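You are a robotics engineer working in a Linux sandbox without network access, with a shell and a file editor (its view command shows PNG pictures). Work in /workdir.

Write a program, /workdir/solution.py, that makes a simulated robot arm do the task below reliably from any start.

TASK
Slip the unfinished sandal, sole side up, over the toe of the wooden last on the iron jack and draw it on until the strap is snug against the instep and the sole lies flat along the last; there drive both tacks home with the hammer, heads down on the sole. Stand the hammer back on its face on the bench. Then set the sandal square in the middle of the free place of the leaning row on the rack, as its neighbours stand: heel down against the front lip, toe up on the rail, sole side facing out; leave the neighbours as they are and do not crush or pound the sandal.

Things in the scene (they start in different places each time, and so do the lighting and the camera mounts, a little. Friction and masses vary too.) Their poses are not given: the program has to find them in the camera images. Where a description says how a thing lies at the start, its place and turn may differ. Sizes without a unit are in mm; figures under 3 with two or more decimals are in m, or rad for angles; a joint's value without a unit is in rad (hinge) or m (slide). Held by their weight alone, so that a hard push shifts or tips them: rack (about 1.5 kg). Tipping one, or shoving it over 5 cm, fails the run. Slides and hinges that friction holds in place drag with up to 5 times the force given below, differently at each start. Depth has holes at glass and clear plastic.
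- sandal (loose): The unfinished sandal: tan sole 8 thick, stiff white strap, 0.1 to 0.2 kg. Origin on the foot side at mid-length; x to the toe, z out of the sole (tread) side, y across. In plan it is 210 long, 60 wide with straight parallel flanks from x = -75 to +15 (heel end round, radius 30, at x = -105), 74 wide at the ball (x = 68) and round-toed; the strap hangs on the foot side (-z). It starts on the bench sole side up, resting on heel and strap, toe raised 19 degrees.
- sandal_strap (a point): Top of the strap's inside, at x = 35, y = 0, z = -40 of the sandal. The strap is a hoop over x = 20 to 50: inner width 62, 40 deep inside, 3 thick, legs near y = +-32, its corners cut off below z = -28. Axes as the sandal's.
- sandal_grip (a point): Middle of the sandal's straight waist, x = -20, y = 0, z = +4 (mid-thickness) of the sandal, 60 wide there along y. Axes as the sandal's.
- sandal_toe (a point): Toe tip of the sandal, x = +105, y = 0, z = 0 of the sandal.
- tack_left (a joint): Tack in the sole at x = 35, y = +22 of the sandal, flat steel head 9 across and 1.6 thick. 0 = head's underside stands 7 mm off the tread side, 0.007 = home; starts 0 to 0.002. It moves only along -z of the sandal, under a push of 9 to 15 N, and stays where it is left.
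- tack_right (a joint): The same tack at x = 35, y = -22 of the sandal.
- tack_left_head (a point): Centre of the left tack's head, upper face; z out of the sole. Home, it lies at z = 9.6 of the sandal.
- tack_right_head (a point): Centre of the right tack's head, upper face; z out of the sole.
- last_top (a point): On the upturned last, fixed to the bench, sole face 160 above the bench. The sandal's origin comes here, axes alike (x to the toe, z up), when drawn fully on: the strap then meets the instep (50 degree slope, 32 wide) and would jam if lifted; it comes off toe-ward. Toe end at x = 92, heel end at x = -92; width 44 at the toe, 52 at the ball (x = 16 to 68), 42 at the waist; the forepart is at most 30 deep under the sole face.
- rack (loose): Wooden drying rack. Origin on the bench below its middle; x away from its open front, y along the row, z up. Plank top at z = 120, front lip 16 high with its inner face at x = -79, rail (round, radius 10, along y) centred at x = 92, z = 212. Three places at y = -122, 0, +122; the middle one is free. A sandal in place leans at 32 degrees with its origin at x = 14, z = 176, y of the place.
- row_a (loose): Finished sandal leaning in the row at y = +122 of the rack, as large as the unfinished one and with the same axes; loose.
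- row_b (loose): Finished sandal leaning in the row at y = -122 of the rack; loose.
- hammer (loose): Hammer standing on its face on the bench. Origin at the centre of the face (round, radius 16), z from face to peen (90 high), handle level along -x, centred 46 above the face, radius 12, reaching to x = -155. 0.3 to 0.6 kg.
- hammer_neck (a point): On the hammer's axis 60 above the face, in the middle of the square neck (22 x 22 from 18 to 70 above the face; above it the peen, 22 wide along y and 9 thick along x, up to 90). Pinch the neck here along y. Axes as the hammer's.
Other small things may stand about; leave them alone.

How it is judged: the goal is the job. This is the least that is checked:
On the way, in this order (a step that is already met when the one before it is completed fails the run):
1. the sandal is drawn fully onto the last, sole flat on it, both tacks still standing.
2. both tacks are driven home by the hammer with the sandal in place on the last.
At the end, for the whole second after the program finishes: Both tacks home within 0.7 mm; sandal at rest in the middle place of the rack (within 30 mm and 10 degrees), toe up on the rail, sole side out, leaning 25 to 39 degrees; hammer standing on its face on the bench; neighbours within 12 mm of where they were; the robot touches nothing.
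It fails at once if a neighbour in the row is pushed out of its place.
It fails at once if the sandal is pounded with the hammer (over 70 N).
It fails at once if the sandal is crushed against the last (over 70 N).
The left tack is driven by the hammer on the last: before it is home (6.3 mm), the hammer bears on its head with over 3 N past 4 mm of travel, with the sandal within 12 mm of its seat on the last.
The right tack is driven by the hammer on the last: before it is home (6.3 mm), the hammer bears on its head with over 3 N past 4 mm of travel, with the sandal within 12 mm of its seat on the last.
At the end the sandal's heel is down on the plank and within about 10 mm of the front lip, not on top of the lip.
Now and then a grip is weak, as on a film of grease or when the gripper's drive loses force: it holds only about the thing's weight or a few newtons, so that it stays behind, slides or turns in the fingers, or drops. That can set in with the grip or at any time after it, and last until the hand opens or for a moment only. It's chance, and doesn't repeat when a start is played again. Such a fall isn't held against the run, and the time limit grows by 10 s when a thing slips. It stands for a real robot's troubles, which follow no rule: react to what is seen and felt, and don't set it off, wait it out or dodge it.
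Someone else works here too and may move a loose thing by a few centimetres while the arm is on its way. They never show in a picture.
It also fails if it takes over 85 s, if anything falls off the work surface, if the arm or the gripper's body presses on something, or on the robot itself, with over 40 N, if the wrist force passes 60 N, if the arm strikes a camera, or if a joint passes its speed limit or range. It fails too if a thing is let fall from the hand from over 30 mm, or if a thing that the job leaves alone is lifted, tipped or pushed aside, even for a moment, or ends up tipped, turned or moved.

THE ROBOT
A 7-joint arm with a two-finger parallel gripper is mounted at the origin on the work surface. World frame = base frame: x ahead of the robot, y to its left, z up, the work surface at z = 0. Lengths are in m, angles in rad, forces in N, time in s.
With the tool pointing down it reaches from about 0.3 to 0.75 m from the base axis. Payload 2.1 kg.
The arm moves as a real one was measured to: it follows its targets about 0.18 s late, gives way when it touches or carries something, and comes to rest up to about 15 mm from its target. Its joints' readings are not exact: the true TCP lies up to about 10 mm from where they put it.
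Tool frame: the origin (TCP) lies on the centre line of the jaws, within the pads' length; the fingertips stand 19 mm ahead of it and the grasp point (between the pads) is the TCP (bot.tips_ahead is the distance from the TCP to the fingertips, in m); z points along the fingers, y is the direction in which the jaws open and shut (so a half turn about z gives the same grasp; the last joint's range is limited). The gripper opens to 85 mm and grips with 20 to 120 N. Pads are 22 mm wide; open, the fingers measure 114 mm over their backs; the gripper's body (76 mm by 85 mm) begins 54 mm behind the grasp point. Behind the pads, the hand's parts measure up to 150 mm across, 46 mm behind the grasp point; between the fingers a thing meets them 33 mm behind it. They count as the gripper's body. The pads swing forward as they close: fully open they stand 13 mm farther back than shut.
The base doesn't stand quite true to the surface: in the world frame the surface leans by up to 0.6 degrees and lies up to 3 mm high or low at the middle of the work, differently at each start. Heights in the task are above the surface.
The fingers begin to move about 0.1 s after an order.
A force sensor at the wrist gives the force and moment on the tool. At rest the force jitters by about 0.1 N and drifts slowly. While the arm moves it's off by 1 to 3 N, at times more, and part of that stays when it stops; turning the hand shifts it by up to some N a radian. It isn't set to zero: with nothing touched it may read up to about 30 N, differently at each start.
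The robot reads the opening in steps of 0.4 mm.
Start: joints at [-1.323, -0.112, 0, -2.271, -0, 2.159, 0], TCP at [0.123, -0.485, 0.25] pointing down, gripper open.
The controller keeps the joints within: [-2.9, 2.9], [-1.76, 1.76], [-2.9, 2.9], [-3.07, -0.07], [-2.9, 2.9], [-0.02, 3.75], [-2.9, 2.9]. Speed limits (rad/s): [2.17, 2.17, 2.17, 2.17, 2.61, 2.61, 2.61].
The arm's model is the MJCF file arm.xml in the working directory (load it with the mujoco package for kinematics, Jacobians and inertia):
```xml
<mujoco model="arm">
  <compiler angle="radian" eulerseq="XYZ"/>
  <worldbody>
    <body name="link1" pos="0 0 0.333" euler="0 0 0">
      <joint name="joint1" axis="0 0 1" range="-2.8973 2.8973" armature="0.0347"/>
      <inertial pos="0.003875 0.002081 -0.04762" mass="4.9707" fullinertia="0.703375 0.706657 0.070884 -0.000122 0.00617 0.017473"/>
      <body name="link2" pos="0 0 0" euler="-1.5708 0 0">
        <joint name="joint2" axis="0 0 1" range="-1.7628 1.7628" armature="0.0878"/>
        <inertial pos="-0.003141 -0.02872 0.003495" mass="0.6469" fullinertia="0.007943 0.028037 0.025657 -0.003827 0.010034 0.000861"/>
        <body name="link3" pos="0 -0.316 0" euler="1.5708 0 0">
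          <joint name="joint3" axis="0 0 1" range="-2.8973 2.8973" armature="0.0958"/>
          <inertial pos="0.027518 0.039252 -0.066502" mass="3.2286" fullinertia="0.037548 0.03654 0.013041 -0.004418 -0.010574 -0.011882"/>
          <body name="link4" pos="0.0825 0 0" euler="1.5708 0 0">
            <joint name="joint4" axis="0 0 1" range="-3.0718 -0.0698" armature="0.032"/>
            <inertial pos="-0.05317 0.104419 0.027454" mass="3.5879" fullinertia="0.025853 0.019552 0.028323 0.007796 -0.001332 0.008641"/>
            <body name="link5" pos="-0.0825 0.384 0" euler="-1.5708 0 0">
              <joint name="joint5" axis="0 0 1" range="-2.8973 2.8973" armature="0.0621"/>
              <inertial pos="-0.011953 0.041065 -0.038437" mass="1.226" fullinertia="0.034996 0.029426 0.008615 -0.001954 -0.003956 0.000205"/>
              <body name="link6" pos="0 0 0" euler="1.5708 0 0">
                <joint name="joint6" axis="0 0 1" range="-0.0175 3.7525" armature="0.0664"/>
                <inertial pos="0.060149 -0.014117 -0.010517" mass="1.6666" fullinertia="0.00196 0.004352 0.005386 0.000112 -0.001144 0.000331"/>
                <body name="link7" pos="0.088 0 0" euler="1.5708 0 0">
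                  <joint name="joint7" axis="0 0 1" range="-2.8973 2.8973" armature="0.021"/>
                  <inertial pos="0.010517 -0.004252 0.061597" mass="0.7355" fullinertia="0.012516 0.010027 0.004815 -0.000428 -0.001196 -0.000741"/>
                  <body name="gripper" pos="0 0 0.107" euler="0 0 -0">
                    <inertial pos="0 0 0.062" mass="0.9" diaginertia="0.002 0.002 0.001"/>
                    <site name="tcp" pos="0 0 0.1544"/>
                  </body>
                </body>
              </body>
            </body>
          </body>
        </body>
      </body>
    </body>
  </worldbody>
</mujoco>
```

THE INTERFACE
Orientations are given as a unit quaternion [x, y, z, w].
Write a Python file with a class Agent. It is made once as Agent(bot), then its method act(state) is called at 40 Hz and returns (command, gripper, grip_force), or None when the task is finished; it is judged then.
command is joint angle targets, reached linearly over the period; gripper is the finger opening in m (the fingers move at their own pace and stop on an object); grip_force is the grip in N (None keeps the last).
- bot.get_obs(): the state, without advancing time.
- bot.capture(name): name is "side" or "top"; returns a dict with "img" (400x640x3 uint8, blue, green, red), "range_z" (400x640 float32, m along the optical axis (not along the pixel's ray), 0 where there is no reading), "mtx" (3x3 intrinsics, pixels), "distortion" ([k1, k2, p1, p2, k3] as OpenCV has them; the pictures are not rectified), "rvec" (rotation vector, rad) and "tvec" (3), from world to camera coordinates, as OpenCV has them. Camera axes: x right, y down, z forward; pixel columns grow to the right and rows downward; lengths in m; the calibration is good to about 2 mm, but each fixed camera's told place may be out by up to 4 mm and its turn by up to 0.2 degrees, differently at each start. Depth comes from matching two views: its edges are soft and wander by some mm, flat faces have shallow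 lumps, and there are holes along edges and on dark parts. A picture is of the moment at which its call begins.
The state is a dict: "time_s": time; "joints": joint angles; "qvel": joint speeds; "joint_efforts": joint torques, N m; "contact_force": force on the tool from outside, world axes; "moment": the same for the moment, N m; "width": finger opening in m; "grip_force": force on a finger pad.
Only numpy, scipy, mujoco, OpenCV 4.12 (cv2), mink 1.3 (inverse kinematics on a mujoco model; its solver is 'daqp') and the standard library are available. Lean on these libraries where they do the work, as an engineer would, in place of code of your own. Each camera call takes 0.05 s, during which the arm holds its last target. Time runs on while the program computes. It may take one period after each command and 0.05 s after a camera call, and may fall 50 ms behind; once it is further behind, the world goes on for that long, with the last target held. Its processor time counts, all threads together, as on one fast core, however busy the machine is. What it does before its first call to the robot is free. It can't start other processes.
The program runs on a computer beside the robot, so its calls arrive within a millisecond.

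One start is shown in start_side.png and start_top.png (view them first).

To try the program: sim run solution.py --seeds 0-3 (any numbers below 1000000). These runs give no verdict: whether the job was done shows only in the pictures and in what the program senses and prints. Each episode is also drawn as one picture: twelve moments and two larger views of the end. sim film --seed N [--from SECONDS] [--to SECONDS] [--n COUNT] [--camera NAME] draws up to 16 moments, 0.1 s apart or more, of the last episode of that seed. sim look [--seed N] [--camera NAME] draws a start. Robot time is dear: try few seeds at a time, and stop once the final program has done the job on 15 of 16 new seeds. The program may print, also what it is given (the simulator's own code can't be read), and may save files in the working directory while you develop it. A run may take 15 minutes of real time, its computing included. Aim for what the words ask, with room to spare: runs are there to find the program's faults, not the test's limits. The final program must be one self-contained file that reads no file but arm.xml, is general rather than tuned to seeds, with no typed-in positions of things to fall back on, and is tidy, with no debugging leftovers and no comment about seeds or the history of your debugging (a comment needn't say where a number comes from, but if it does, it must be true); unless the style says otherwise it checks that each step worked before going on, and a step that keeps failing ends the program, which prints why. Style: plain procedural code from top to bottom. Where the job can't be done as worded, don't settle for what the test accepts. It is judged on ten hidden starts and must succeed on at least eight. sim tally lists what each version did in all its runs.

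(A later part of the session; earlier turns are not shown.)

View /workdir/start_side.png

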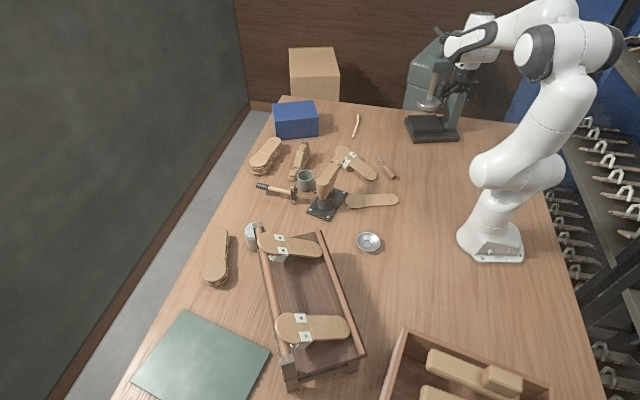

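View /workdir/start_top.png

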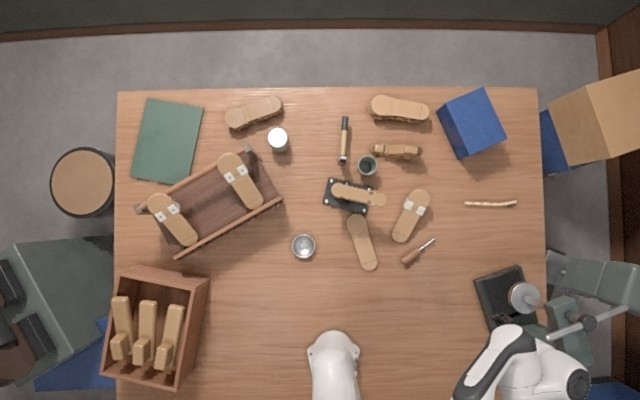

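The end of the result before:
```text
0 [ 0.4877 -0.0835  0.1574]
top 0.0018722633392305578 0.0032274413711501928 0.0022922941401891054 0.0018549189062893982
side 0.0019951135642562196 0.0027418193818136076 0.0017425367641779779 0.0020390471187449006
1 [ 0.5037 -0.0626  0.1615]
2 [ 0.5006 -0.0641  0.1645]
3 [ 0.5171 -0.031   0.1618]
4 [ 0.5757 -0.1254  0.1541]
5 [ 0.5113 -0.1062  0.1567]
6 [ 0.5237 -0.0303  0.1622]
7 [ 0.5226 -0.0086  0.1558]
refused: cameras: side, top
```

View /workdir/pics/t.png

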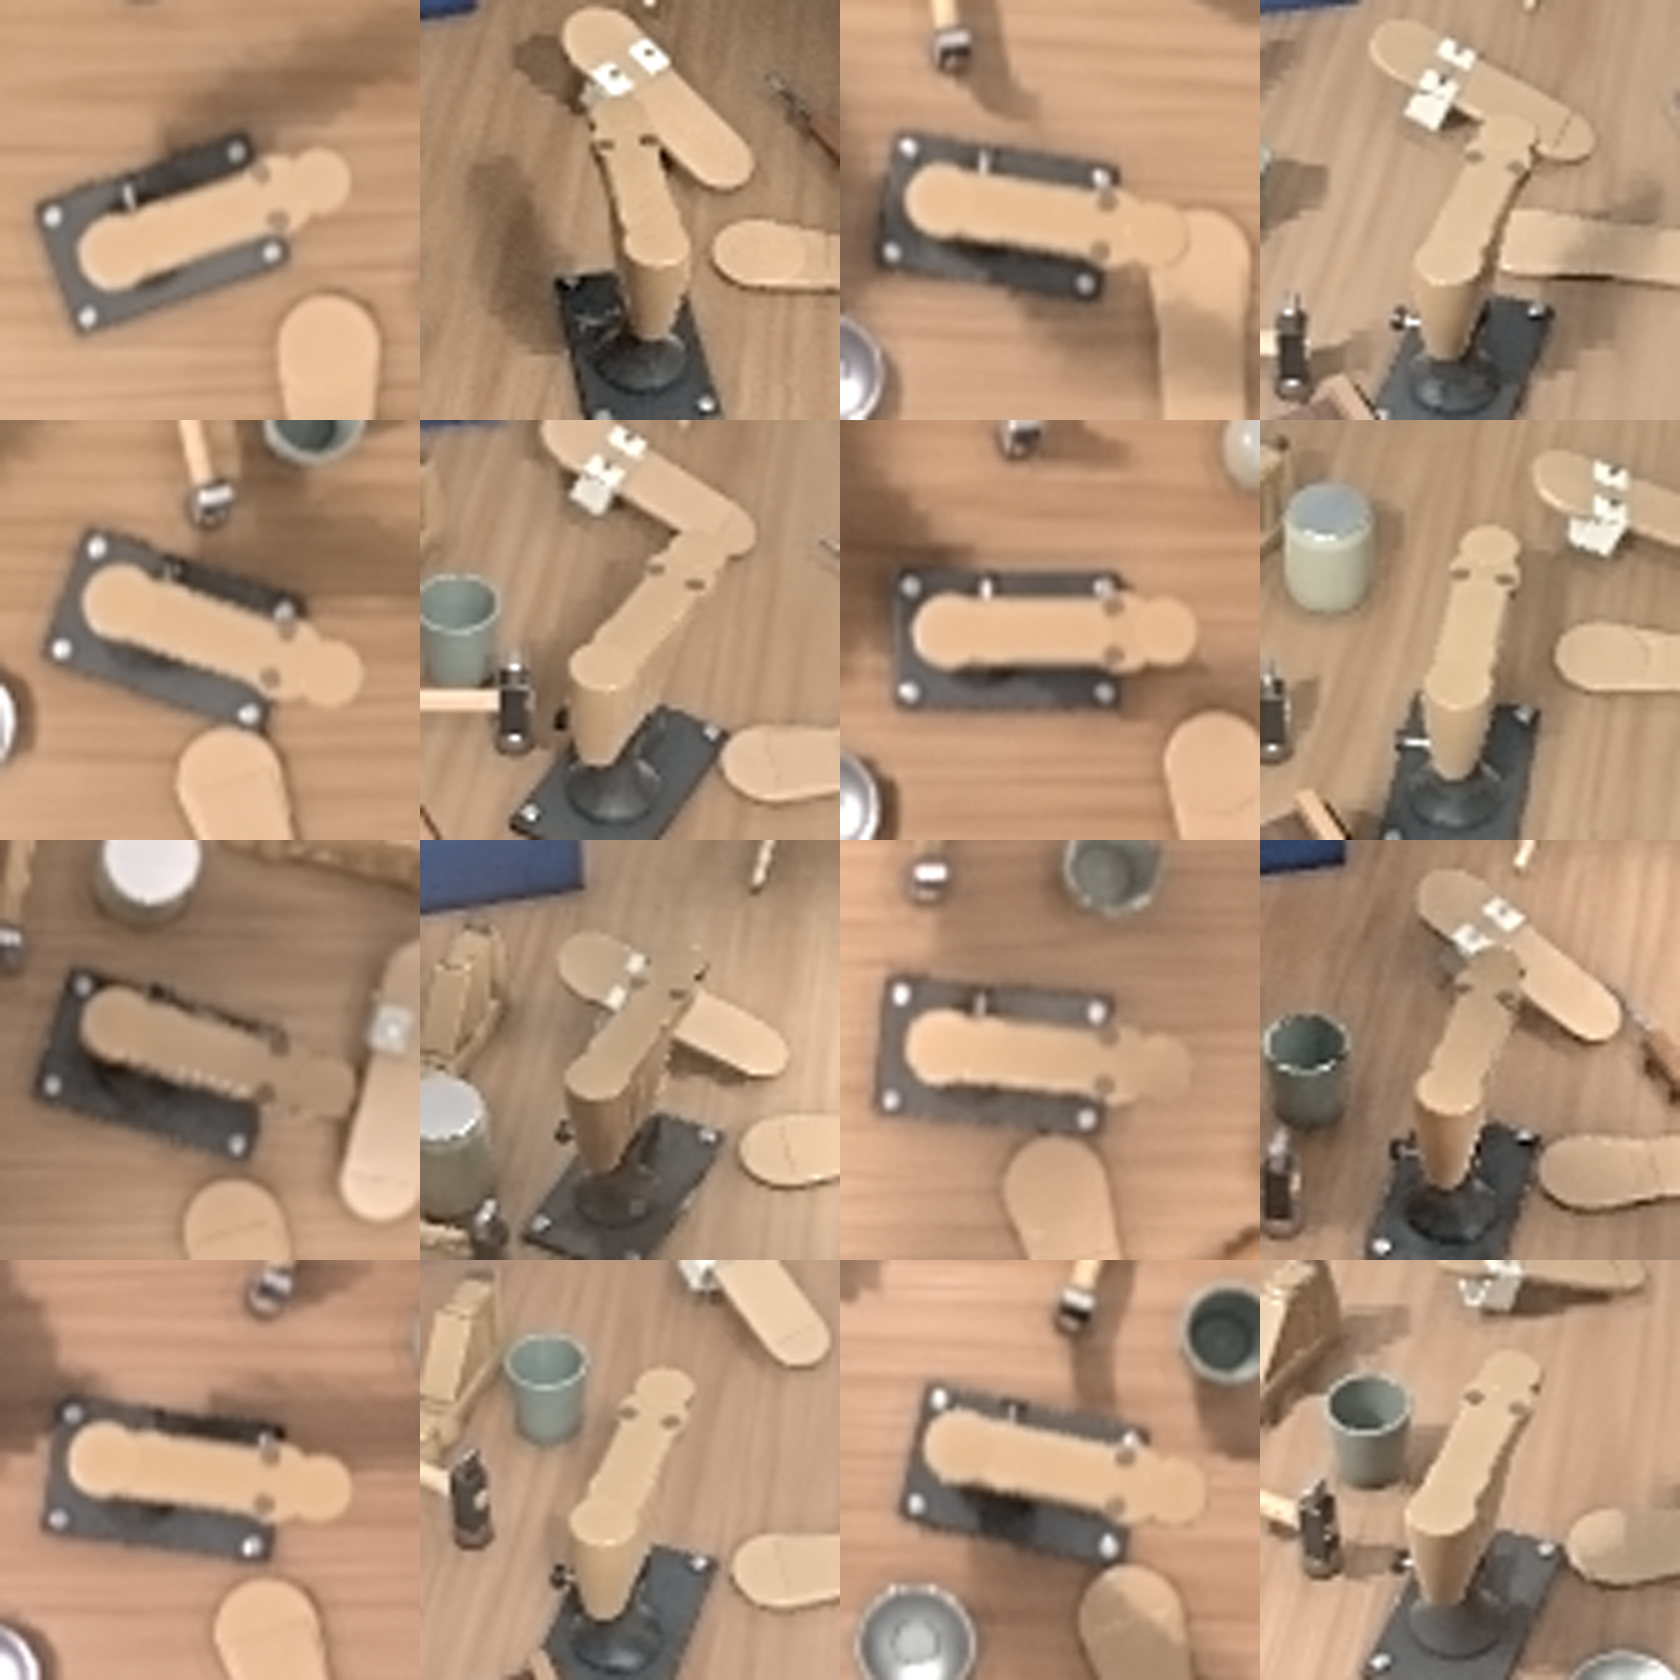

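```bash
cd /workdir; cat > ident.py <<'E'
import numpy as np, pickle, mujoco, os, time
from scipy.spatial.transform import Rotation as Ro
m=mujoco.MjModel.from_xml_path('arm.xml');d=mujoco.MjData(m)
def fk(q):
    d.qpos[:]=q;mujoco.mj_kinematics(m,d);mujoco.mj_comPos(m,d);J=np.zeros((6,7));mujoco.mj_jacSite(m,d,J[:3],J[3:],0)
    return d.site_xpos[0].copy(),d.site_xmat[0].reshape(3,3).copy(),J
def ik(p,R,q):
    q=q.copy()
    for i in range(50):
        a,B,J=fk(q);e=np.r_[p-a,Ro.from_matrix(R@B.T).as_rotvec()]
        Ji=np.linalg.pinv(J);dq=Ji@e+(np.eye(7)-Ji@J)@np.array([0,0,-q[2],0,0,0,0])*.3
        q+=dq*min(1,.3/abs(dq).max())
    return q
def down(y,t=0): return (Ro.from_euler('ZY',[y,-t])*Ro.from_euler('x',np.pi)).as_matrix()
def job(bot):
    log=[];caps=[]
    st=bot.get_obs();q=st['joints'].copy();w=.085
    def step(q):
        s=yield q,w,40
        log.append((q.copy(),s))
    def go(q1,T,hold):
        nonlocal q
        n=int(T*40);q0=q
        for i in range(n):
            s=(i+1)/n;q=q0+(q1-q0)*(10*s**3-15*s**4+6*s**5);yield from step(q)
        for i in range(int(hold*40)): yield from step(q)
    def cap(): caps.append((bot.get_obs(),{c:bot.capture(c) for c in('top','side')}))
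    cap()
    for p,y,t,w in [([.45,-.3,.25],-.3,.33,.085),([.5,-.2,.26],-1.57,0,.06),([.62,-.05,.26],0,0,.05),([.45,.25,.33],.5,.56,.06),([.4,-.3,.2],0,0,.085),([.4,-.3,.2],-1.57,0,.085)]:
        yield from go(ik(np.array(p),down(y,t),q),1.6,1.0);cap()
    for dp in([.03,0,0],[-.03,0,0],[0,.03,0],[0,-.03,0],[0,0,.03],[0,0,-.03]):
        p,R,_=fk(q);yield from go(ik(p+dp,R,q),1.2,.4)
    pickle.dump((log,caps),open(f'data/id_{int(abs(st["contact_force"][0])*1000)}.pkl','wb'))
class Agent:
    def __init__(s,bot): s.g=job(bot);s.first=True
    def act(s,st):
        try:
            if s.first: s.first=False;return next(s.g)
            return s.g.send(st)
        except StopIteration: return None
E
time sim run ident.py --seeds 0-2; ls data; python -c "import matplotlib"
```

```text
seed 0: stopped at 0.94 s: the arm or the gripper's body pressed on something with over 40 N (gripper body/arm wrist3 on sole_press_c6) (0.94 s, 0.28 s of it while the program computed)
  peaks (forces smoothed over 0.04 s; joint_speed as a share of its limit): {'wrist_N': 38.22, 'joint_speed': 0.13}
seed 1: ran (27.32 s, 0.12 s of it while the program computed)
  peaks (forces smoothed over 0.04 s; joint_speed as a share of its limit): {'wrist_N': 29.28, 'joint_speed': 0.72}
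seed 2: stopped at 0.78 s: the arm or the gripper's body pressed on something with over 40 N (gripper body/arm wrist3 on sole_press_c6) (0.78 s, 0.15 s of it while the program computed)
  peaks (forces smoothed over 0.04 s; joint_speed as a share of its limit): {'wrist_N': 36.05, 'joint_speed': 0.12}
seed 0 drawn, picture: /workdir/pics/film_11_0.png
seed 1 drawn, picture: /workdir/pics/film_11_1.png
seed 2 drawn, picture: /workdir/pics/film_11_2.png
3 run
id_948.pkl
start0.pkl
start1.pkl
start2.pkl
start3.pkl
start4.pkl
start5.pkl
start6.pkl
start7.pkl

real	1m43.526s
user	0m0.048s
sys	0m0.058s
Traceback (most recent call last):
  File "<string>", line 1, in <module>
    import matplotlib
ModuleNotFoundError: No module named 'matplotlib'
```

```bash
cd /workdir; cat > v.py <<'E'
from lib import *
r=[];r2=[]
for k in range(8):
    c=pickle.load(open(f'data/start{k}.pkl','rb'))
    r.append(np.hstack([up(c[0]['top']['img'][250:400,440:640],2),up(c[0]['side']['img'][0:150,380:540],2)]))
    for n in('top','side'):
        P,ok=cloud(c[0][n]);m=ok&(P[...,0]>.19)&(P[...,0]<.45)&(P[...,1]<-.4)&(P[...,1]>-.8)&(P[...,2]>.1)&(P[...,2]<.38)
        Q=P[m];print(k,n,len(Q),Q.min(0),Q.max(0))
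cv2.imwrite('pics/t.png',np.vstack([np.hstack(r[i:i+2]) for i in(0,2,4,6)]))
E
python v.py; sim film --seed 0 --from 0.3 --to 0.95 --n 4
```

View /workdir/pics/t.png

View /workdir/pics/film_11_0.png

```text
0 top 1175 [ 0.1901 -0.7916  0.1009] [ 0.2529 -0.4269  0.3794]
0 side 423 [ 0.1902 -0.7826  0.1384] [ 0.2533 -0.5677  0.3798]
1 top 1184 [ 0.19   -0.7024  0.1006] [ 0.2556 -0.4447  0.3794]
1 side 391 [ 0.19   -0.7889  0.1144] [ 0.2464 -0.5618  0.3796]
2 top 1332 [ 0.1901 -0.7943  0.1018] [ 0.2608 -0.4321  0.3799]
2 side 460 [ 0.1903 -0.6736  0.1306] [ 0.2449 -0.5595  0.3797]
3 top 1185 [ 0.1901 -0.7972  0.1017] [ 0.2565 -0.4268  0.3797]
3 side 460 [ 0.1901 -0.685   0.1146] [ 0.2488 -0.4698  0.3796]
4 top 1183 [ 0.1901 -0.7421  0.122 ] [ 0.2527 -0.43    0.3797]
4 side 429 [ 0.1902 -0.7894  0.1464] [ 0.2458 -0.5656  0.3789]
5 top 1154 [ 0.1901 -0.7683  0.101 ] [ 0.2491 -0.5658  0.3798]
5 side 457 [ 0.1901 -0.7936  0.1058] [ 0.2457 -0.5648  0.3796]
6 top 1253 [ 0.1901 -0.7921  0.1027] [ 0.2545 -0.433   0.3797]
6 side 438 [ 0.19   -0.7447  0.1257] [ 0.2436 -0.4686  0.3799]
7 top 1292 [ 0.19   -0.7982  0.1019] [ 0.2522 -0.4312  0.3792]
7 side 431 [ 0.1903 -0.7242  0.1343] [ 0.2472 -0.4579  0.3793]
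picture: /workdir/pics/part_0_0.png
```

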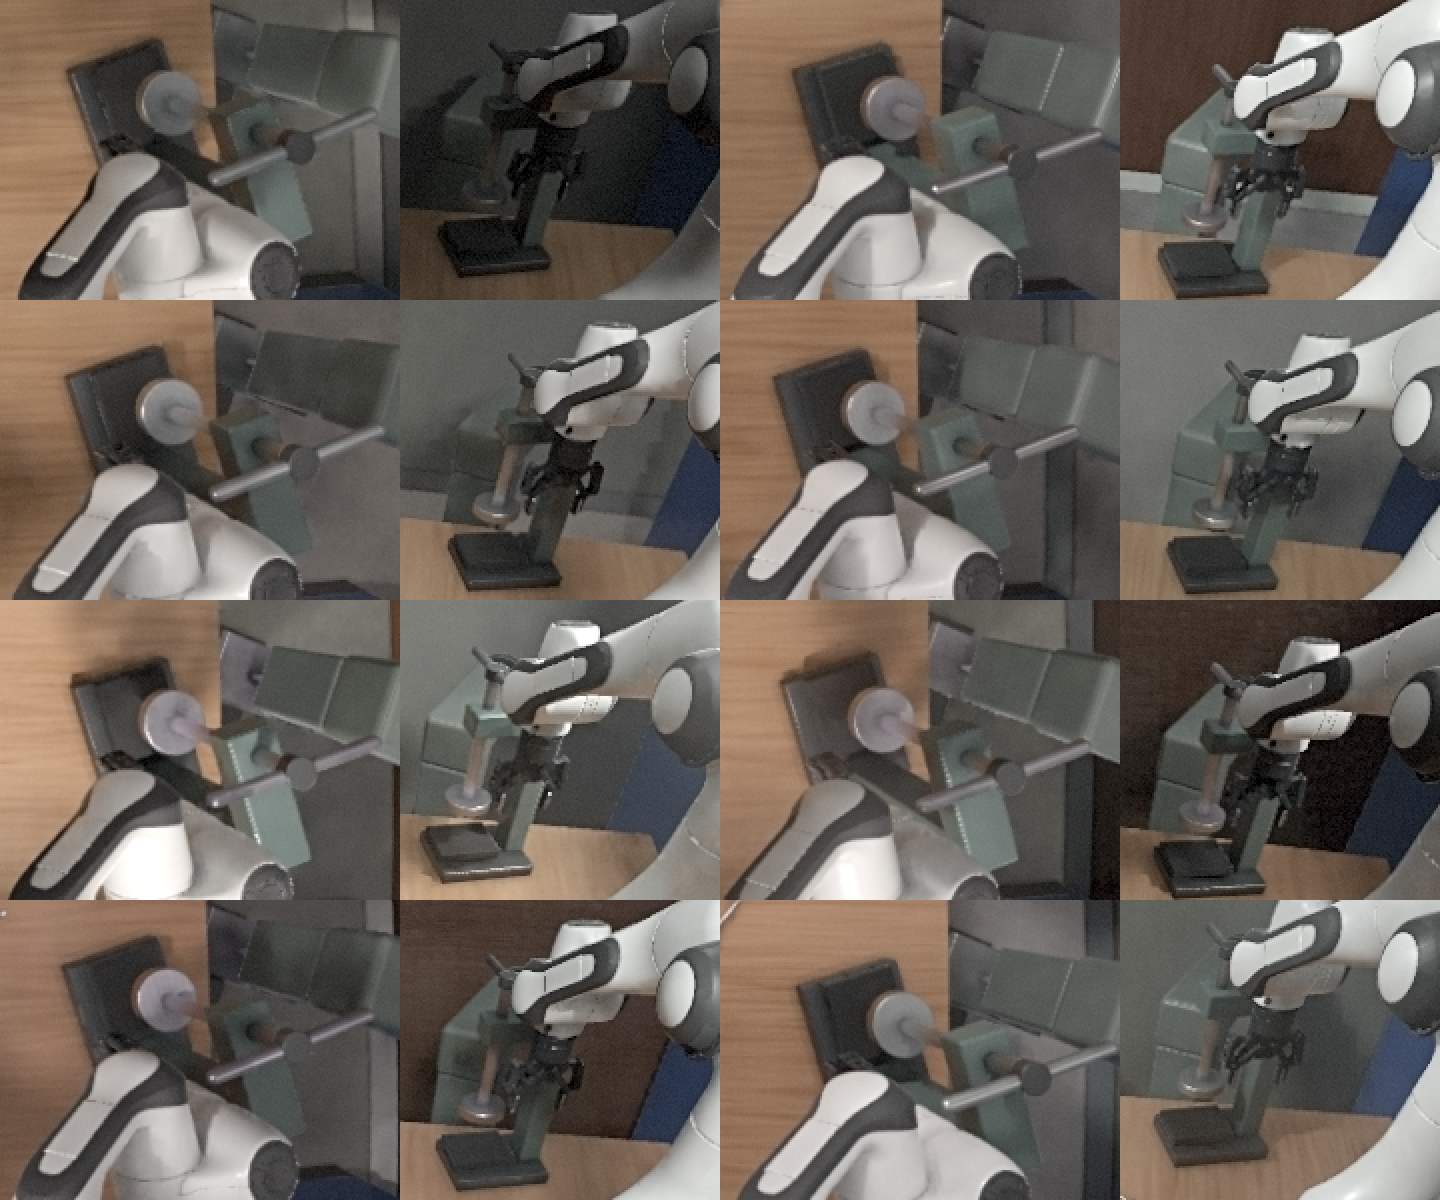

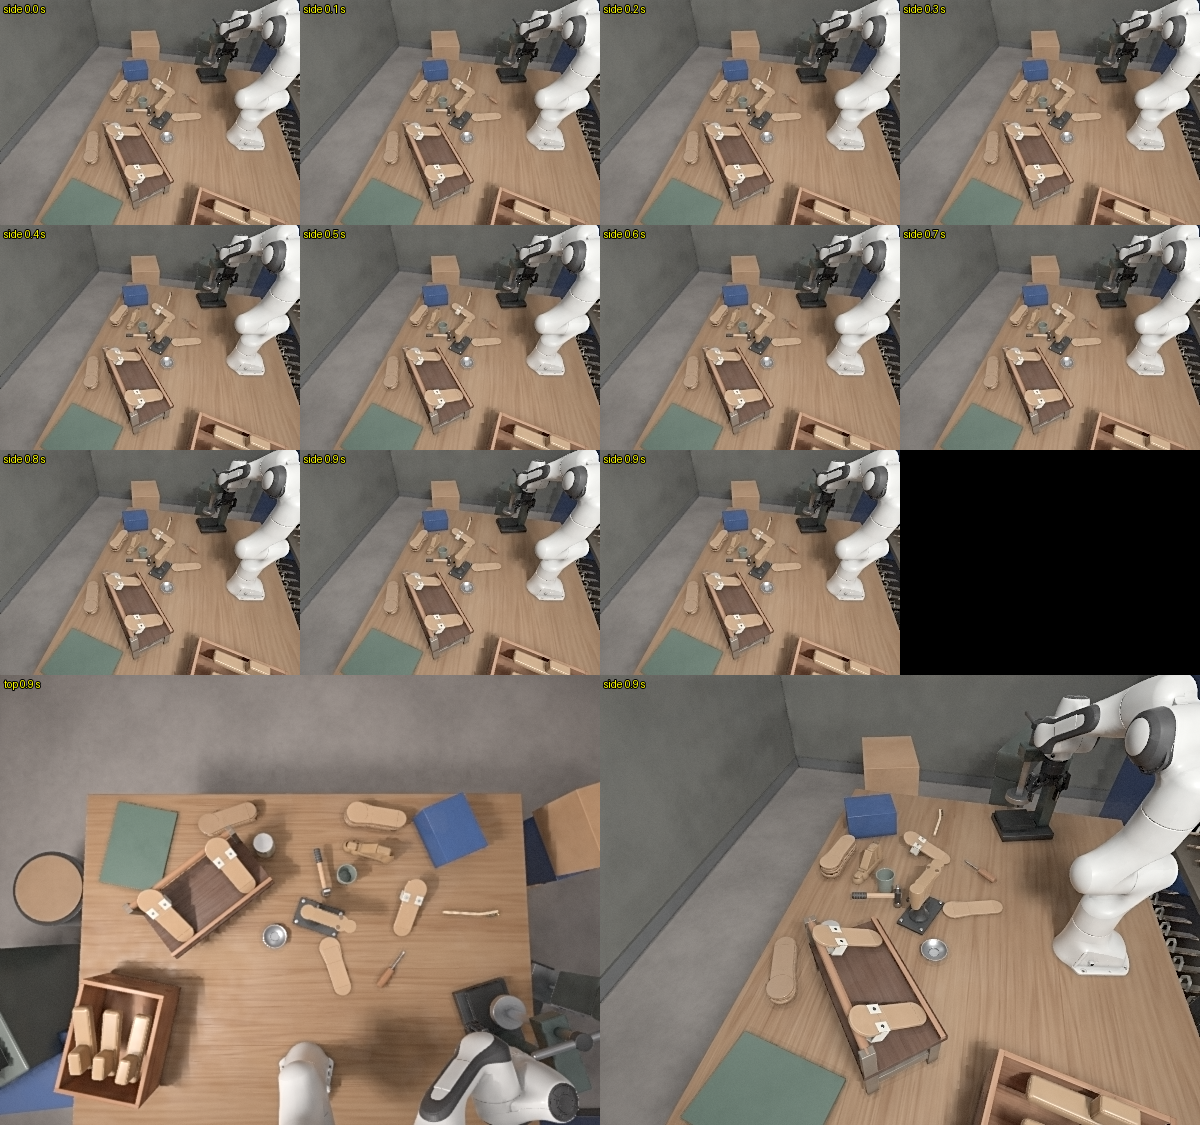

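```bash
cd /workdir; cat >> lib.py <<'E'
def plot(series,fn,W=1500,H=190):
    ims=[]
    for name,t,Y in series:
        Y=np.array(Y,float).reshape(len(t),-1);im=np.full((H,W,3),255,np.uint8);lo,hi=np.nanmin(Y),np.nanmax(Y)+1e-9
        X=lambda t_:((np.array(t_)-t[0])/(t[-1]-t[0])*(W-70)+60)
        for s in range(int(t[0])+1,int(t[-1])+1):
            x=int(X(s));cv2.line(im,(x,0),(x,H),(230,230,230));cv2.putText(im,str(s),(x,H-2),0,.35,(0,0,0))
        for v in np.linspace(lo,hi,5):
            y=int(H-15-(v-lo)/(hi-lo)*(H-30));cv2.line(im,(60,y),(W,y),(230,230,230));cv2.putText(im,'%.4g'%v,(0,y),0,.4,(0,0,0))
        for j in range(Y.shape[1]):
            cv2.polylines(im,[np.c_[X(t),H-15-(Y[:,j]-lo)/(hi-lo)*(H-30)].astype(np.int32)],False,[(0,0,255),(0,160,0),(255,0,0),(0,0,0),(200,0,200),(0,180,180),(180,180,0)][j%7])
        cv2.putText(im,name,(70,14),0,.5,(0,0,0));ims.append(im)
    cv2.imwrite(fn,np.vstack(ims))
E
cat > v.py <<'E'
from lib import *
from ident import *
c=pickle.load(open(f'data/start0.pkl','rb'));P,ok=cloud(c[0]['top']);print(P[338:343,548:556].reshape(-1,3)[::6], P[308,622])
log,caps=pickle.load(open('data/id_948.pkl','rb'))
qc=np.array([l[0] for l in log]);g=lambda k:np.array([l[1][k] for l in log])
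t,q,v,tau,F=g('time_s'),g('joints'),g('qvel'),g('joint_efforts'),g('contact_force')
G=[];Js=[];E=[]
for a,b in zip(q,qc):
    pc,Rc,_=fk(b);p,R,J=fk(a);d.qvel[:]=0;mujoco.mj_forward(m,d);G.append(d.qfrc_bias.copy());Js.append(J);E.append(np.r_[pc-p,Ro.from_matrix(Rc@R.T).as_rotvec()])
G=np.array(G);Js=np.array(Js);E=np.array(E);u=tau-G
plot([('dq',t,qc-q),('u',t,u),('F',t,F),('M',t,g('moment')),('e',t,E[:,:3]),('er',t,E[:,3:]),('w',t,g('width'))],'pics/t.png')
sel=t>3
for lag in(0,1,2):
  e=np.roll(qc,lag,0)-q
  A=np.zeros((len(t),7,14+4+7))
  for j in range(7): A[:,j,j]=e[:,j];A[:,j,7+j]=-v[:,j];A[:,j,18+j]=1
  for i in range(len(t)):
    J=Js[i];A[i,:,14]=J[:3].T@J[:3]@e[i];A[i,:,15]=J[3:].T@J[3:]@e[i];A[i,:,16]=-J[:3].T@J[:3]@v[i];A[i,:,17]=-J[3:].T@J[3:]@v[i]
  x=np.linalg.lstsq(A[sel].reshape(-1,25),u[sel].ravel(),rcond=None)[0];print(lag,x,(A@x-u)[sel].std(0))
r=[]
for s,c in caps[1:]:
    p=fk(s['joints'])[0];x=[]
    for n in('top','side'):
        uu,vv=proj(c[n],[p+[0,0,.05]])[0].astype(int);im=cv2.copyMakeBorder(c[n]['img'],99,99,99,99,0);a,b=proj(c[n],[p])[0]
        cr=cv2.resize(im[vv+99-55:vv+99+55,uu+99-55:uu+99+55],None,fx=4,fy=4,interpolation=cv2.INTER_CUBIC);cv2.circle(cr,(int((a-uu+55.5)*4),int((b-vv+55.5)*4)),3,(0,0,255),-1);x.append(cr)
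    r.append(np.hstack(x))
cv2.imwrite('pics/s.png',np.vstack([np.hstack(r[i:i+2]) for i in(0,2,4)]))
E
python v.py
```

View /workdir/pics/t.png

View /workdir/pics/s.png

```text
[[ 0.1778 -0.5052  0.4434]
 [ 0.1721 -0.5299  0.4293]
 [ 0.465   0.0352  1.2839]
 [ 0.465   0.0352  1.2839]
 [ 0.465   0.0352  1.2839]
 [ 0.1283 -0.5984  0.3255]
 [ 0.465   0.0352  1.2839]] [ 0.2367 -0.7113  0.4366]
0 [ 24.2915  40.5644  57.7855  22.1931  33.8203  25.794   11.2215   4.1983   8.3053   0.9988   5.3274   4.6761   3.6082   1.797  197.002    4.0938  27.2454
   0.7938   0.1442  -0.0474   0.1645   0.4744  -0.058    0.053   -0.0296] [0.2764 0.238  0.199  0.3275 0.1514 0.1463 0.213 ]
1 [ 32.1613  43.1692  56.2811  24.0634  34.4125  27.5501  13.086    4.8474   8.1894   2.5366   5.623    3.9647   3.1792   1.8769 239.77     6.3291  28.6089
   1.0726   0.2181   0.0705   0.2133   0.3324  -0.0196   0.0411  -0.0283] [0.2161 0.1687 0.1724 0.2718 0.1311 0.1278 0.1432]
2 [ 41.8669  44.8098  55.0672  25.3349  34.1823  28.2788  13.5055   5.3546   7.7485   5.1496   5.7227   3.0209   2.4461   1.6489 289.789    9.301   28.6881
   1.347    0.3049   0.206    0.2682   0.1787   0.0179   0.0093  -0.0195] [0.1596 0.1289 0.1626 0.23   0.1241 0.1424 0.063 ]
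```

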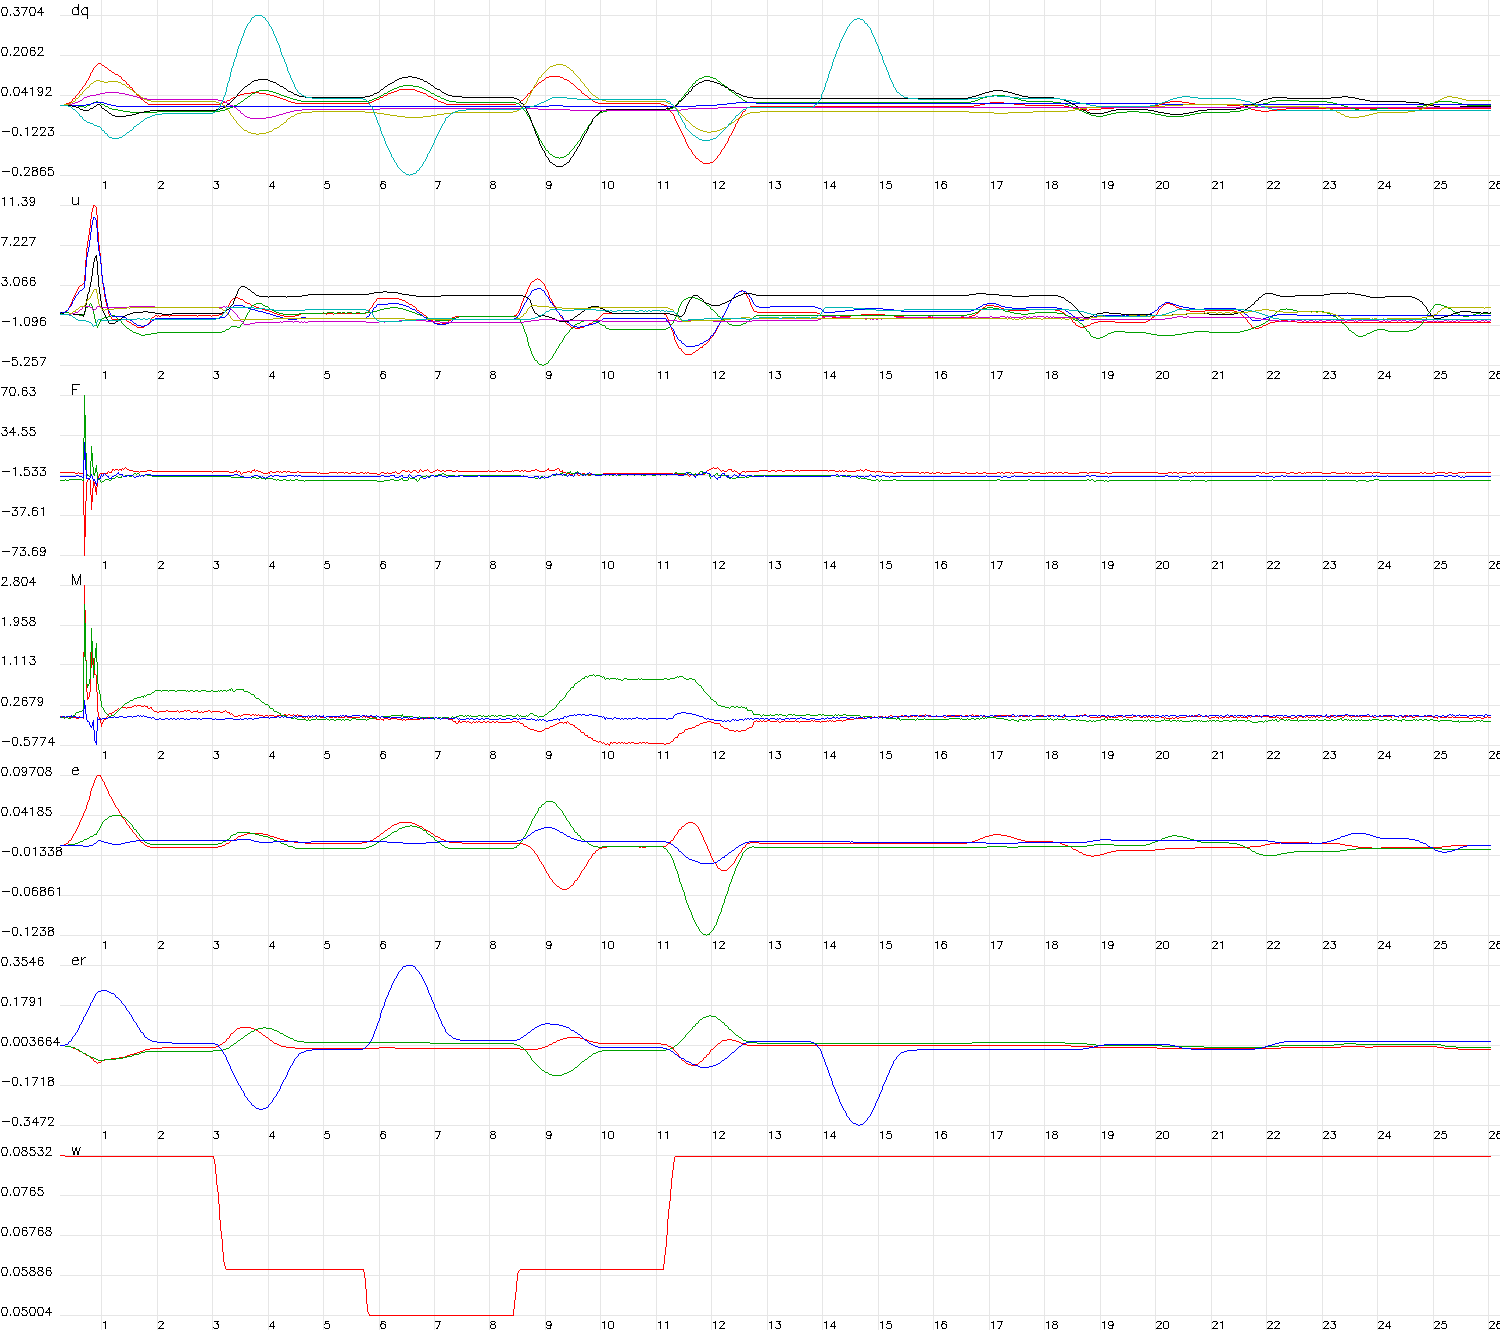

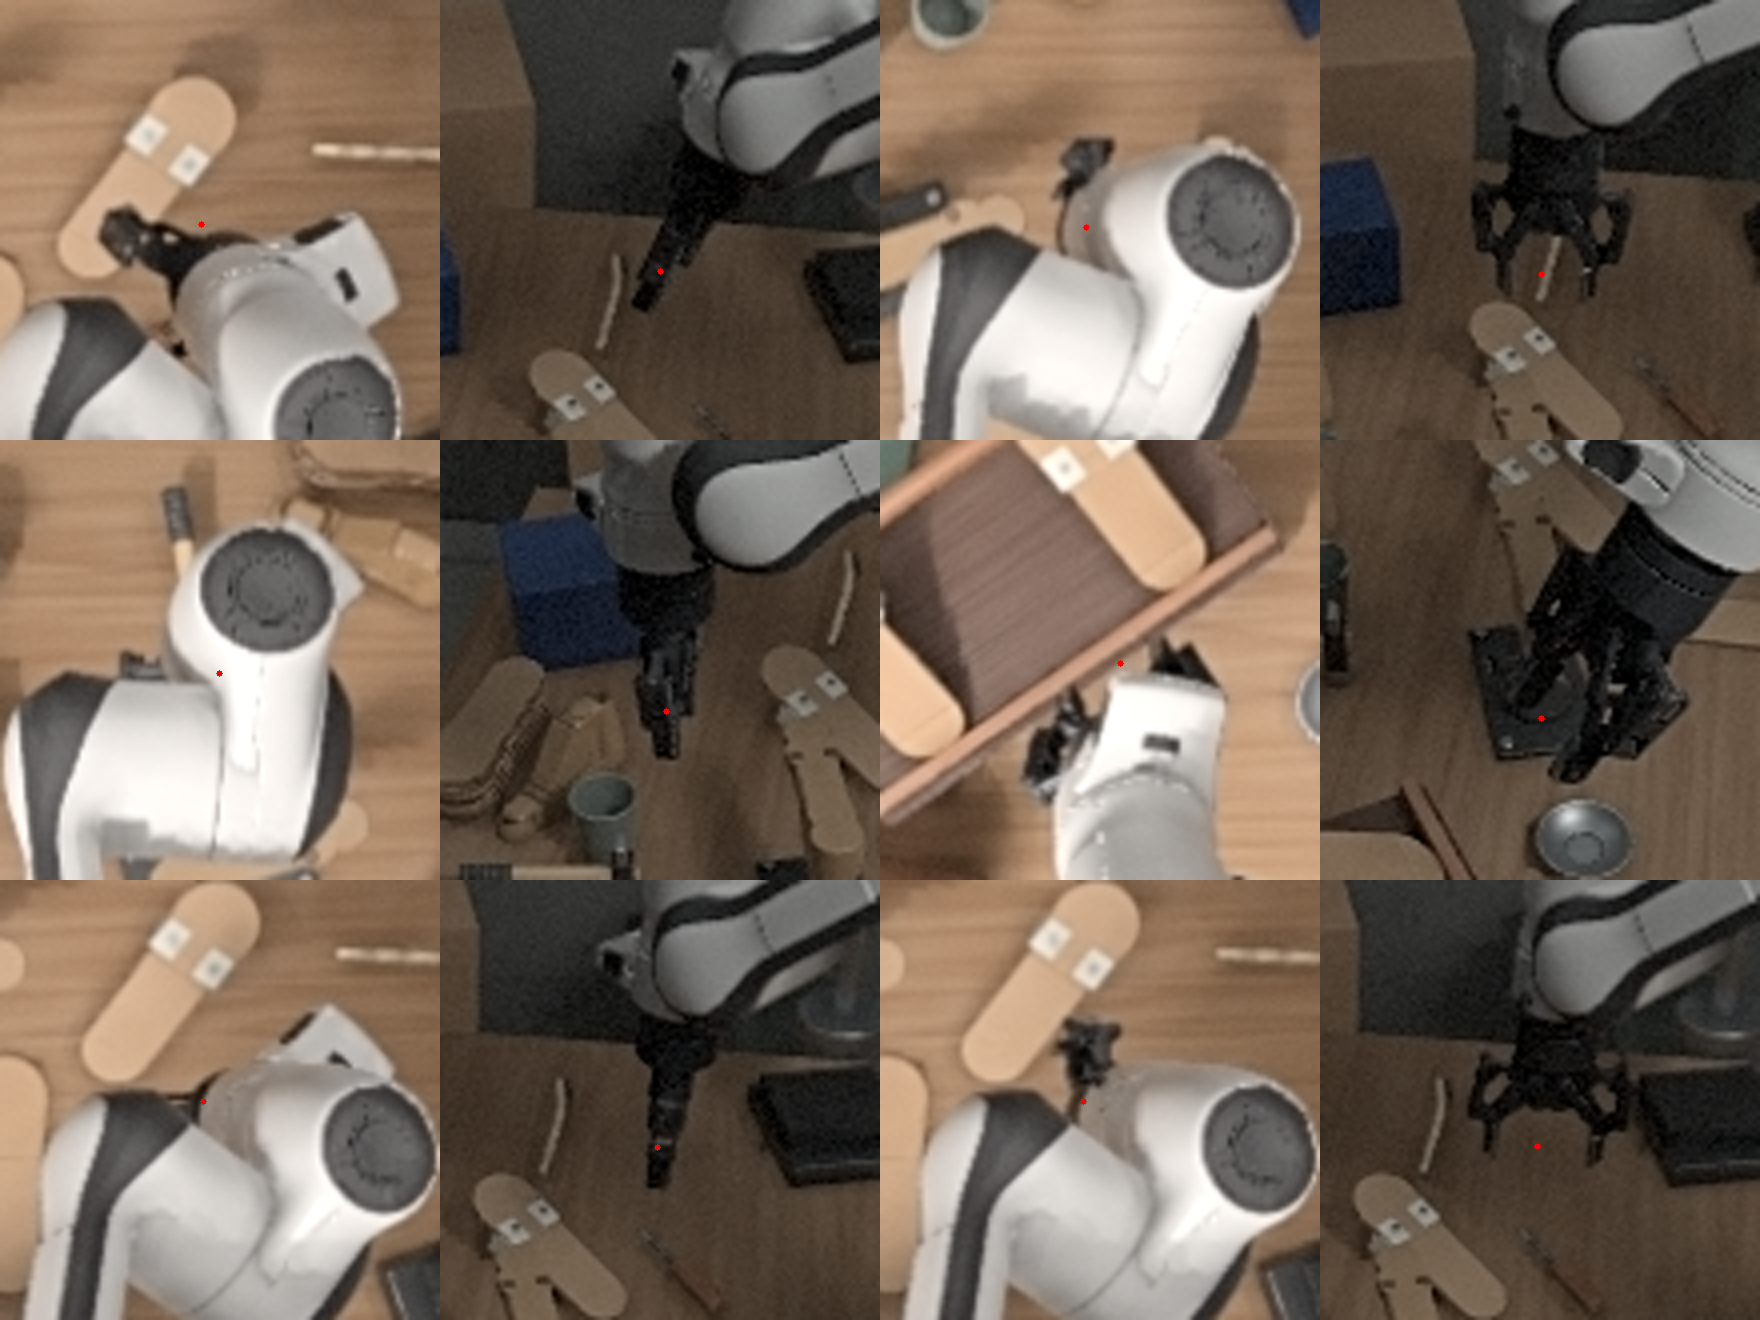

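```bash
cd /workdir; cat > v.py <<'E'
from lib import *
from ident import *
log,caps=pickle.load(open('data/id_948.pkl','rb'))
qc=np.array([l[0] for l in log]);g=lambda k:np.array([l[1][k] for l in log])
t,q,v,tau,F=g('time_s'),g('joints'),g('qvel'),g('joint_efforts'),g('contact_force')
print(np.unique(np.round(np.diff(t),4),return_counts=True))
G=[];Js=[];Ms=[]
for a,b,vv in zip(q,qc,v):
    p,R,J=fk(a);d.qvel[:]=vv;mujoco.mj_forward(m,d);G.append(d.qfrc_bias.copy());Js.append(J);M=np.zeros((7,7));mujoco.mj_fullM(m,M,d.qM) if 0 else None
    for j in range(7): mujoco.mj_mulM(m,d,M[j],np.eye(7)[j])
    Ms.append(M)
G=np.array(G);Js=np.array(Js);u=tau-G;Ms=np.array(Ms)
sel=t>3
for lag in(1.5,2,2.3,2.6,3,3.3,3.6,4):
  e=np.array([np.interp(t-lag/40,t,qc[:,j]) for j in range(7)]).T-q
  A=np.zeros((len(t),7,14+4+7))
  for j in range(7): A[:,j,j]=e[:,j];A[:,j,7+j]=-v[:,j];A[:,j,18+j]=1
  for i in range(len(t)):
    J=Js[i];A[i,:,14]=J[:3].T@J[:3]@e[i];A[i,:,15]=J[3:].T@J[3:]@e[i];A[i,:,16]=-J[:3].T@J[:3]@v[i];A[i,:,17]=-J[3:].T@J[3:]@v[i]
  x=np.linalg.lstsq(A[sel].reshape(-1,25),u[sel].ravel(),rcond=None)[0];print(lag,x.round(2),(A@x-u)[sel].std(0))
from scipy.signal import savgol_filter
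acc=savgol_filter(v,7,2,deriv=1,delta=.025,axis=0)
fr=u-np.einsum('nij,nj->ni',Ms,acc)
ims=[]
for j in range(7):
    im=np.full((400,400,3),255,np.uint8);cv2.line(im,(200,0),(200,400),0);cv2.line(im,(0,200),(400,200),0)
    for a,b in zip(v[sel,j],fr[sel,j]): cv2.circle(im,(int(200+np.sign(a)*np.sqrt(abs(a))*190),int(200-b*70)),1,(255,0,0))
    ims.append(im)
    s=sel&(abs(v[:,j])>.02);print(j,np.linalg.lstsq(np.c_[np.sign(v[s,j]),v[s,j],np.ones(s.sum())],fr[s,j],rcond=None)[0])
cv2.imwrite('pics/s.png',np.vstack([np.hstack(ims[:4]),np.hstack(ims[4:]+ims[:1])]))
s=t>2;plot([('F',t[s],F[s]),('M',t[s],g('moment')[s]),('v',t[s],np.clip(v[s],-.1,.1))],'pics/t.png',H=300)
E
python v.py
```

View /workdir/pics/t.png

View /workdir/pics/s.png

```text
(array([0.025, 0.125]), array([1001,    6]))
1.5 [ 39.98  44.12  55.06  24.82  34.99  28.54  14.38   5.77   7.68  23.86   5.81   3.71   2.98   1.92 248.57   6.54  26.46   1.04   0.29   0.11   0.26   0.35
  -0.01   0.06  -0.03] [0.218  0.1368 0.21   0.3131 0.1265 0.1303 0.1076]
2 [ 45.25  44.87  54.66  25.42  34.86  28.81  14.48   5.99   7.43  25.48   5.84   3.22   2.58   1.77 272.71   7.98  26.28   1.17   0.33   0.17   0.28   0.28
   0.01   0.04  -0.03] [0.2128 0.1223 0.2196 0.3027 0.1218 0.1402 0.0679]
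2.3 [ 48.04  45.21  54.52  25.69  34.72  28.89  14.33   6.01   7.24  26.5    5.81   2.92   2.33   1.65 286.09   8.77  25.75   1.22   0.36   0.21   0.3    0.24
   0.02   0.03  -0.02] [0.217  0.1234 0.2279 0.299  0.1215 0.1485 0.0497]
2.6 [ 50.92  45.48  54.49  25.88  34.56  28.91  14.03   6.     7.03  27.76   5.77   2.61   2.07   1.51 299.91   9.57  25.08   1.26   0.38   0.24   0.31   0.2
   0.03   0.02  -0.02] [0.2282 0.1322 0.2396 0.2975 0.1226 0.1587 0.0392]
3 [ 54.74  45.72  54.73  26.01  34.32  28.88  13.43   5.93   6.72  29.94   5.69   2.18   1.71   1.31 318.41  10.59  23.86   1.29   0.42   0.29   0.33   0.15
   0.04   0.    -0.01] [0.2571 0.155  0.2619 0.299  0.1264 0.1747 0.0492]
3.3 [ 56.82  45.86  54.99  26.07  34.14  28.85  12.96   5.75   6.46  31.46   5.6    1.87   1.44   1.15 329.53  11.14  22.46   1.27   0.43   0.32   0.34   0.12
   0.05  -0.01  -0.01] [0.2825 0.1757 0.2789 0.3015 0.1298 0.1852 0.065 ]
3.6 [ 58.69  45.96  55.47  26.06  33.96  28.81  12.45   5.52   6.19  33.28   5.49   1.56   1.18   1.   339.8   11.59  20.84   1.23   0.45   0.35   0.35   0.09
   0.05  -0.02  -0.01] [0.3151 0.2001 0.2995 0.3056 0.1333 0.1959 0.0838]
4 [ 60.57  46.04  56.53  25.97  33.75  28.74  11.74   5.13   5.82  36.25   5.32   1.15   0.83   0.81 351.07  11.96  18.25   1.15   0.47   0.38   0.36   0.06
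   0.06  -0.03  -0.  ] [0.3696 0.237  0.3327 0.3135 0.1374 0.2096 0.1105]
0 [ 0.7157  0.4605 -0.2254]
1 [ 1.114   0.6728 -0.9096]
2 [ 0.4323  7.0444 -0.4323]
3 [ 1.0216 -0.1598  1.0307]
4 [ 0.7924  0.0566 -0.0241]
5 [0.5826 0.103  0.1299]
6 [0.4923 0.0551 0.0063]
```

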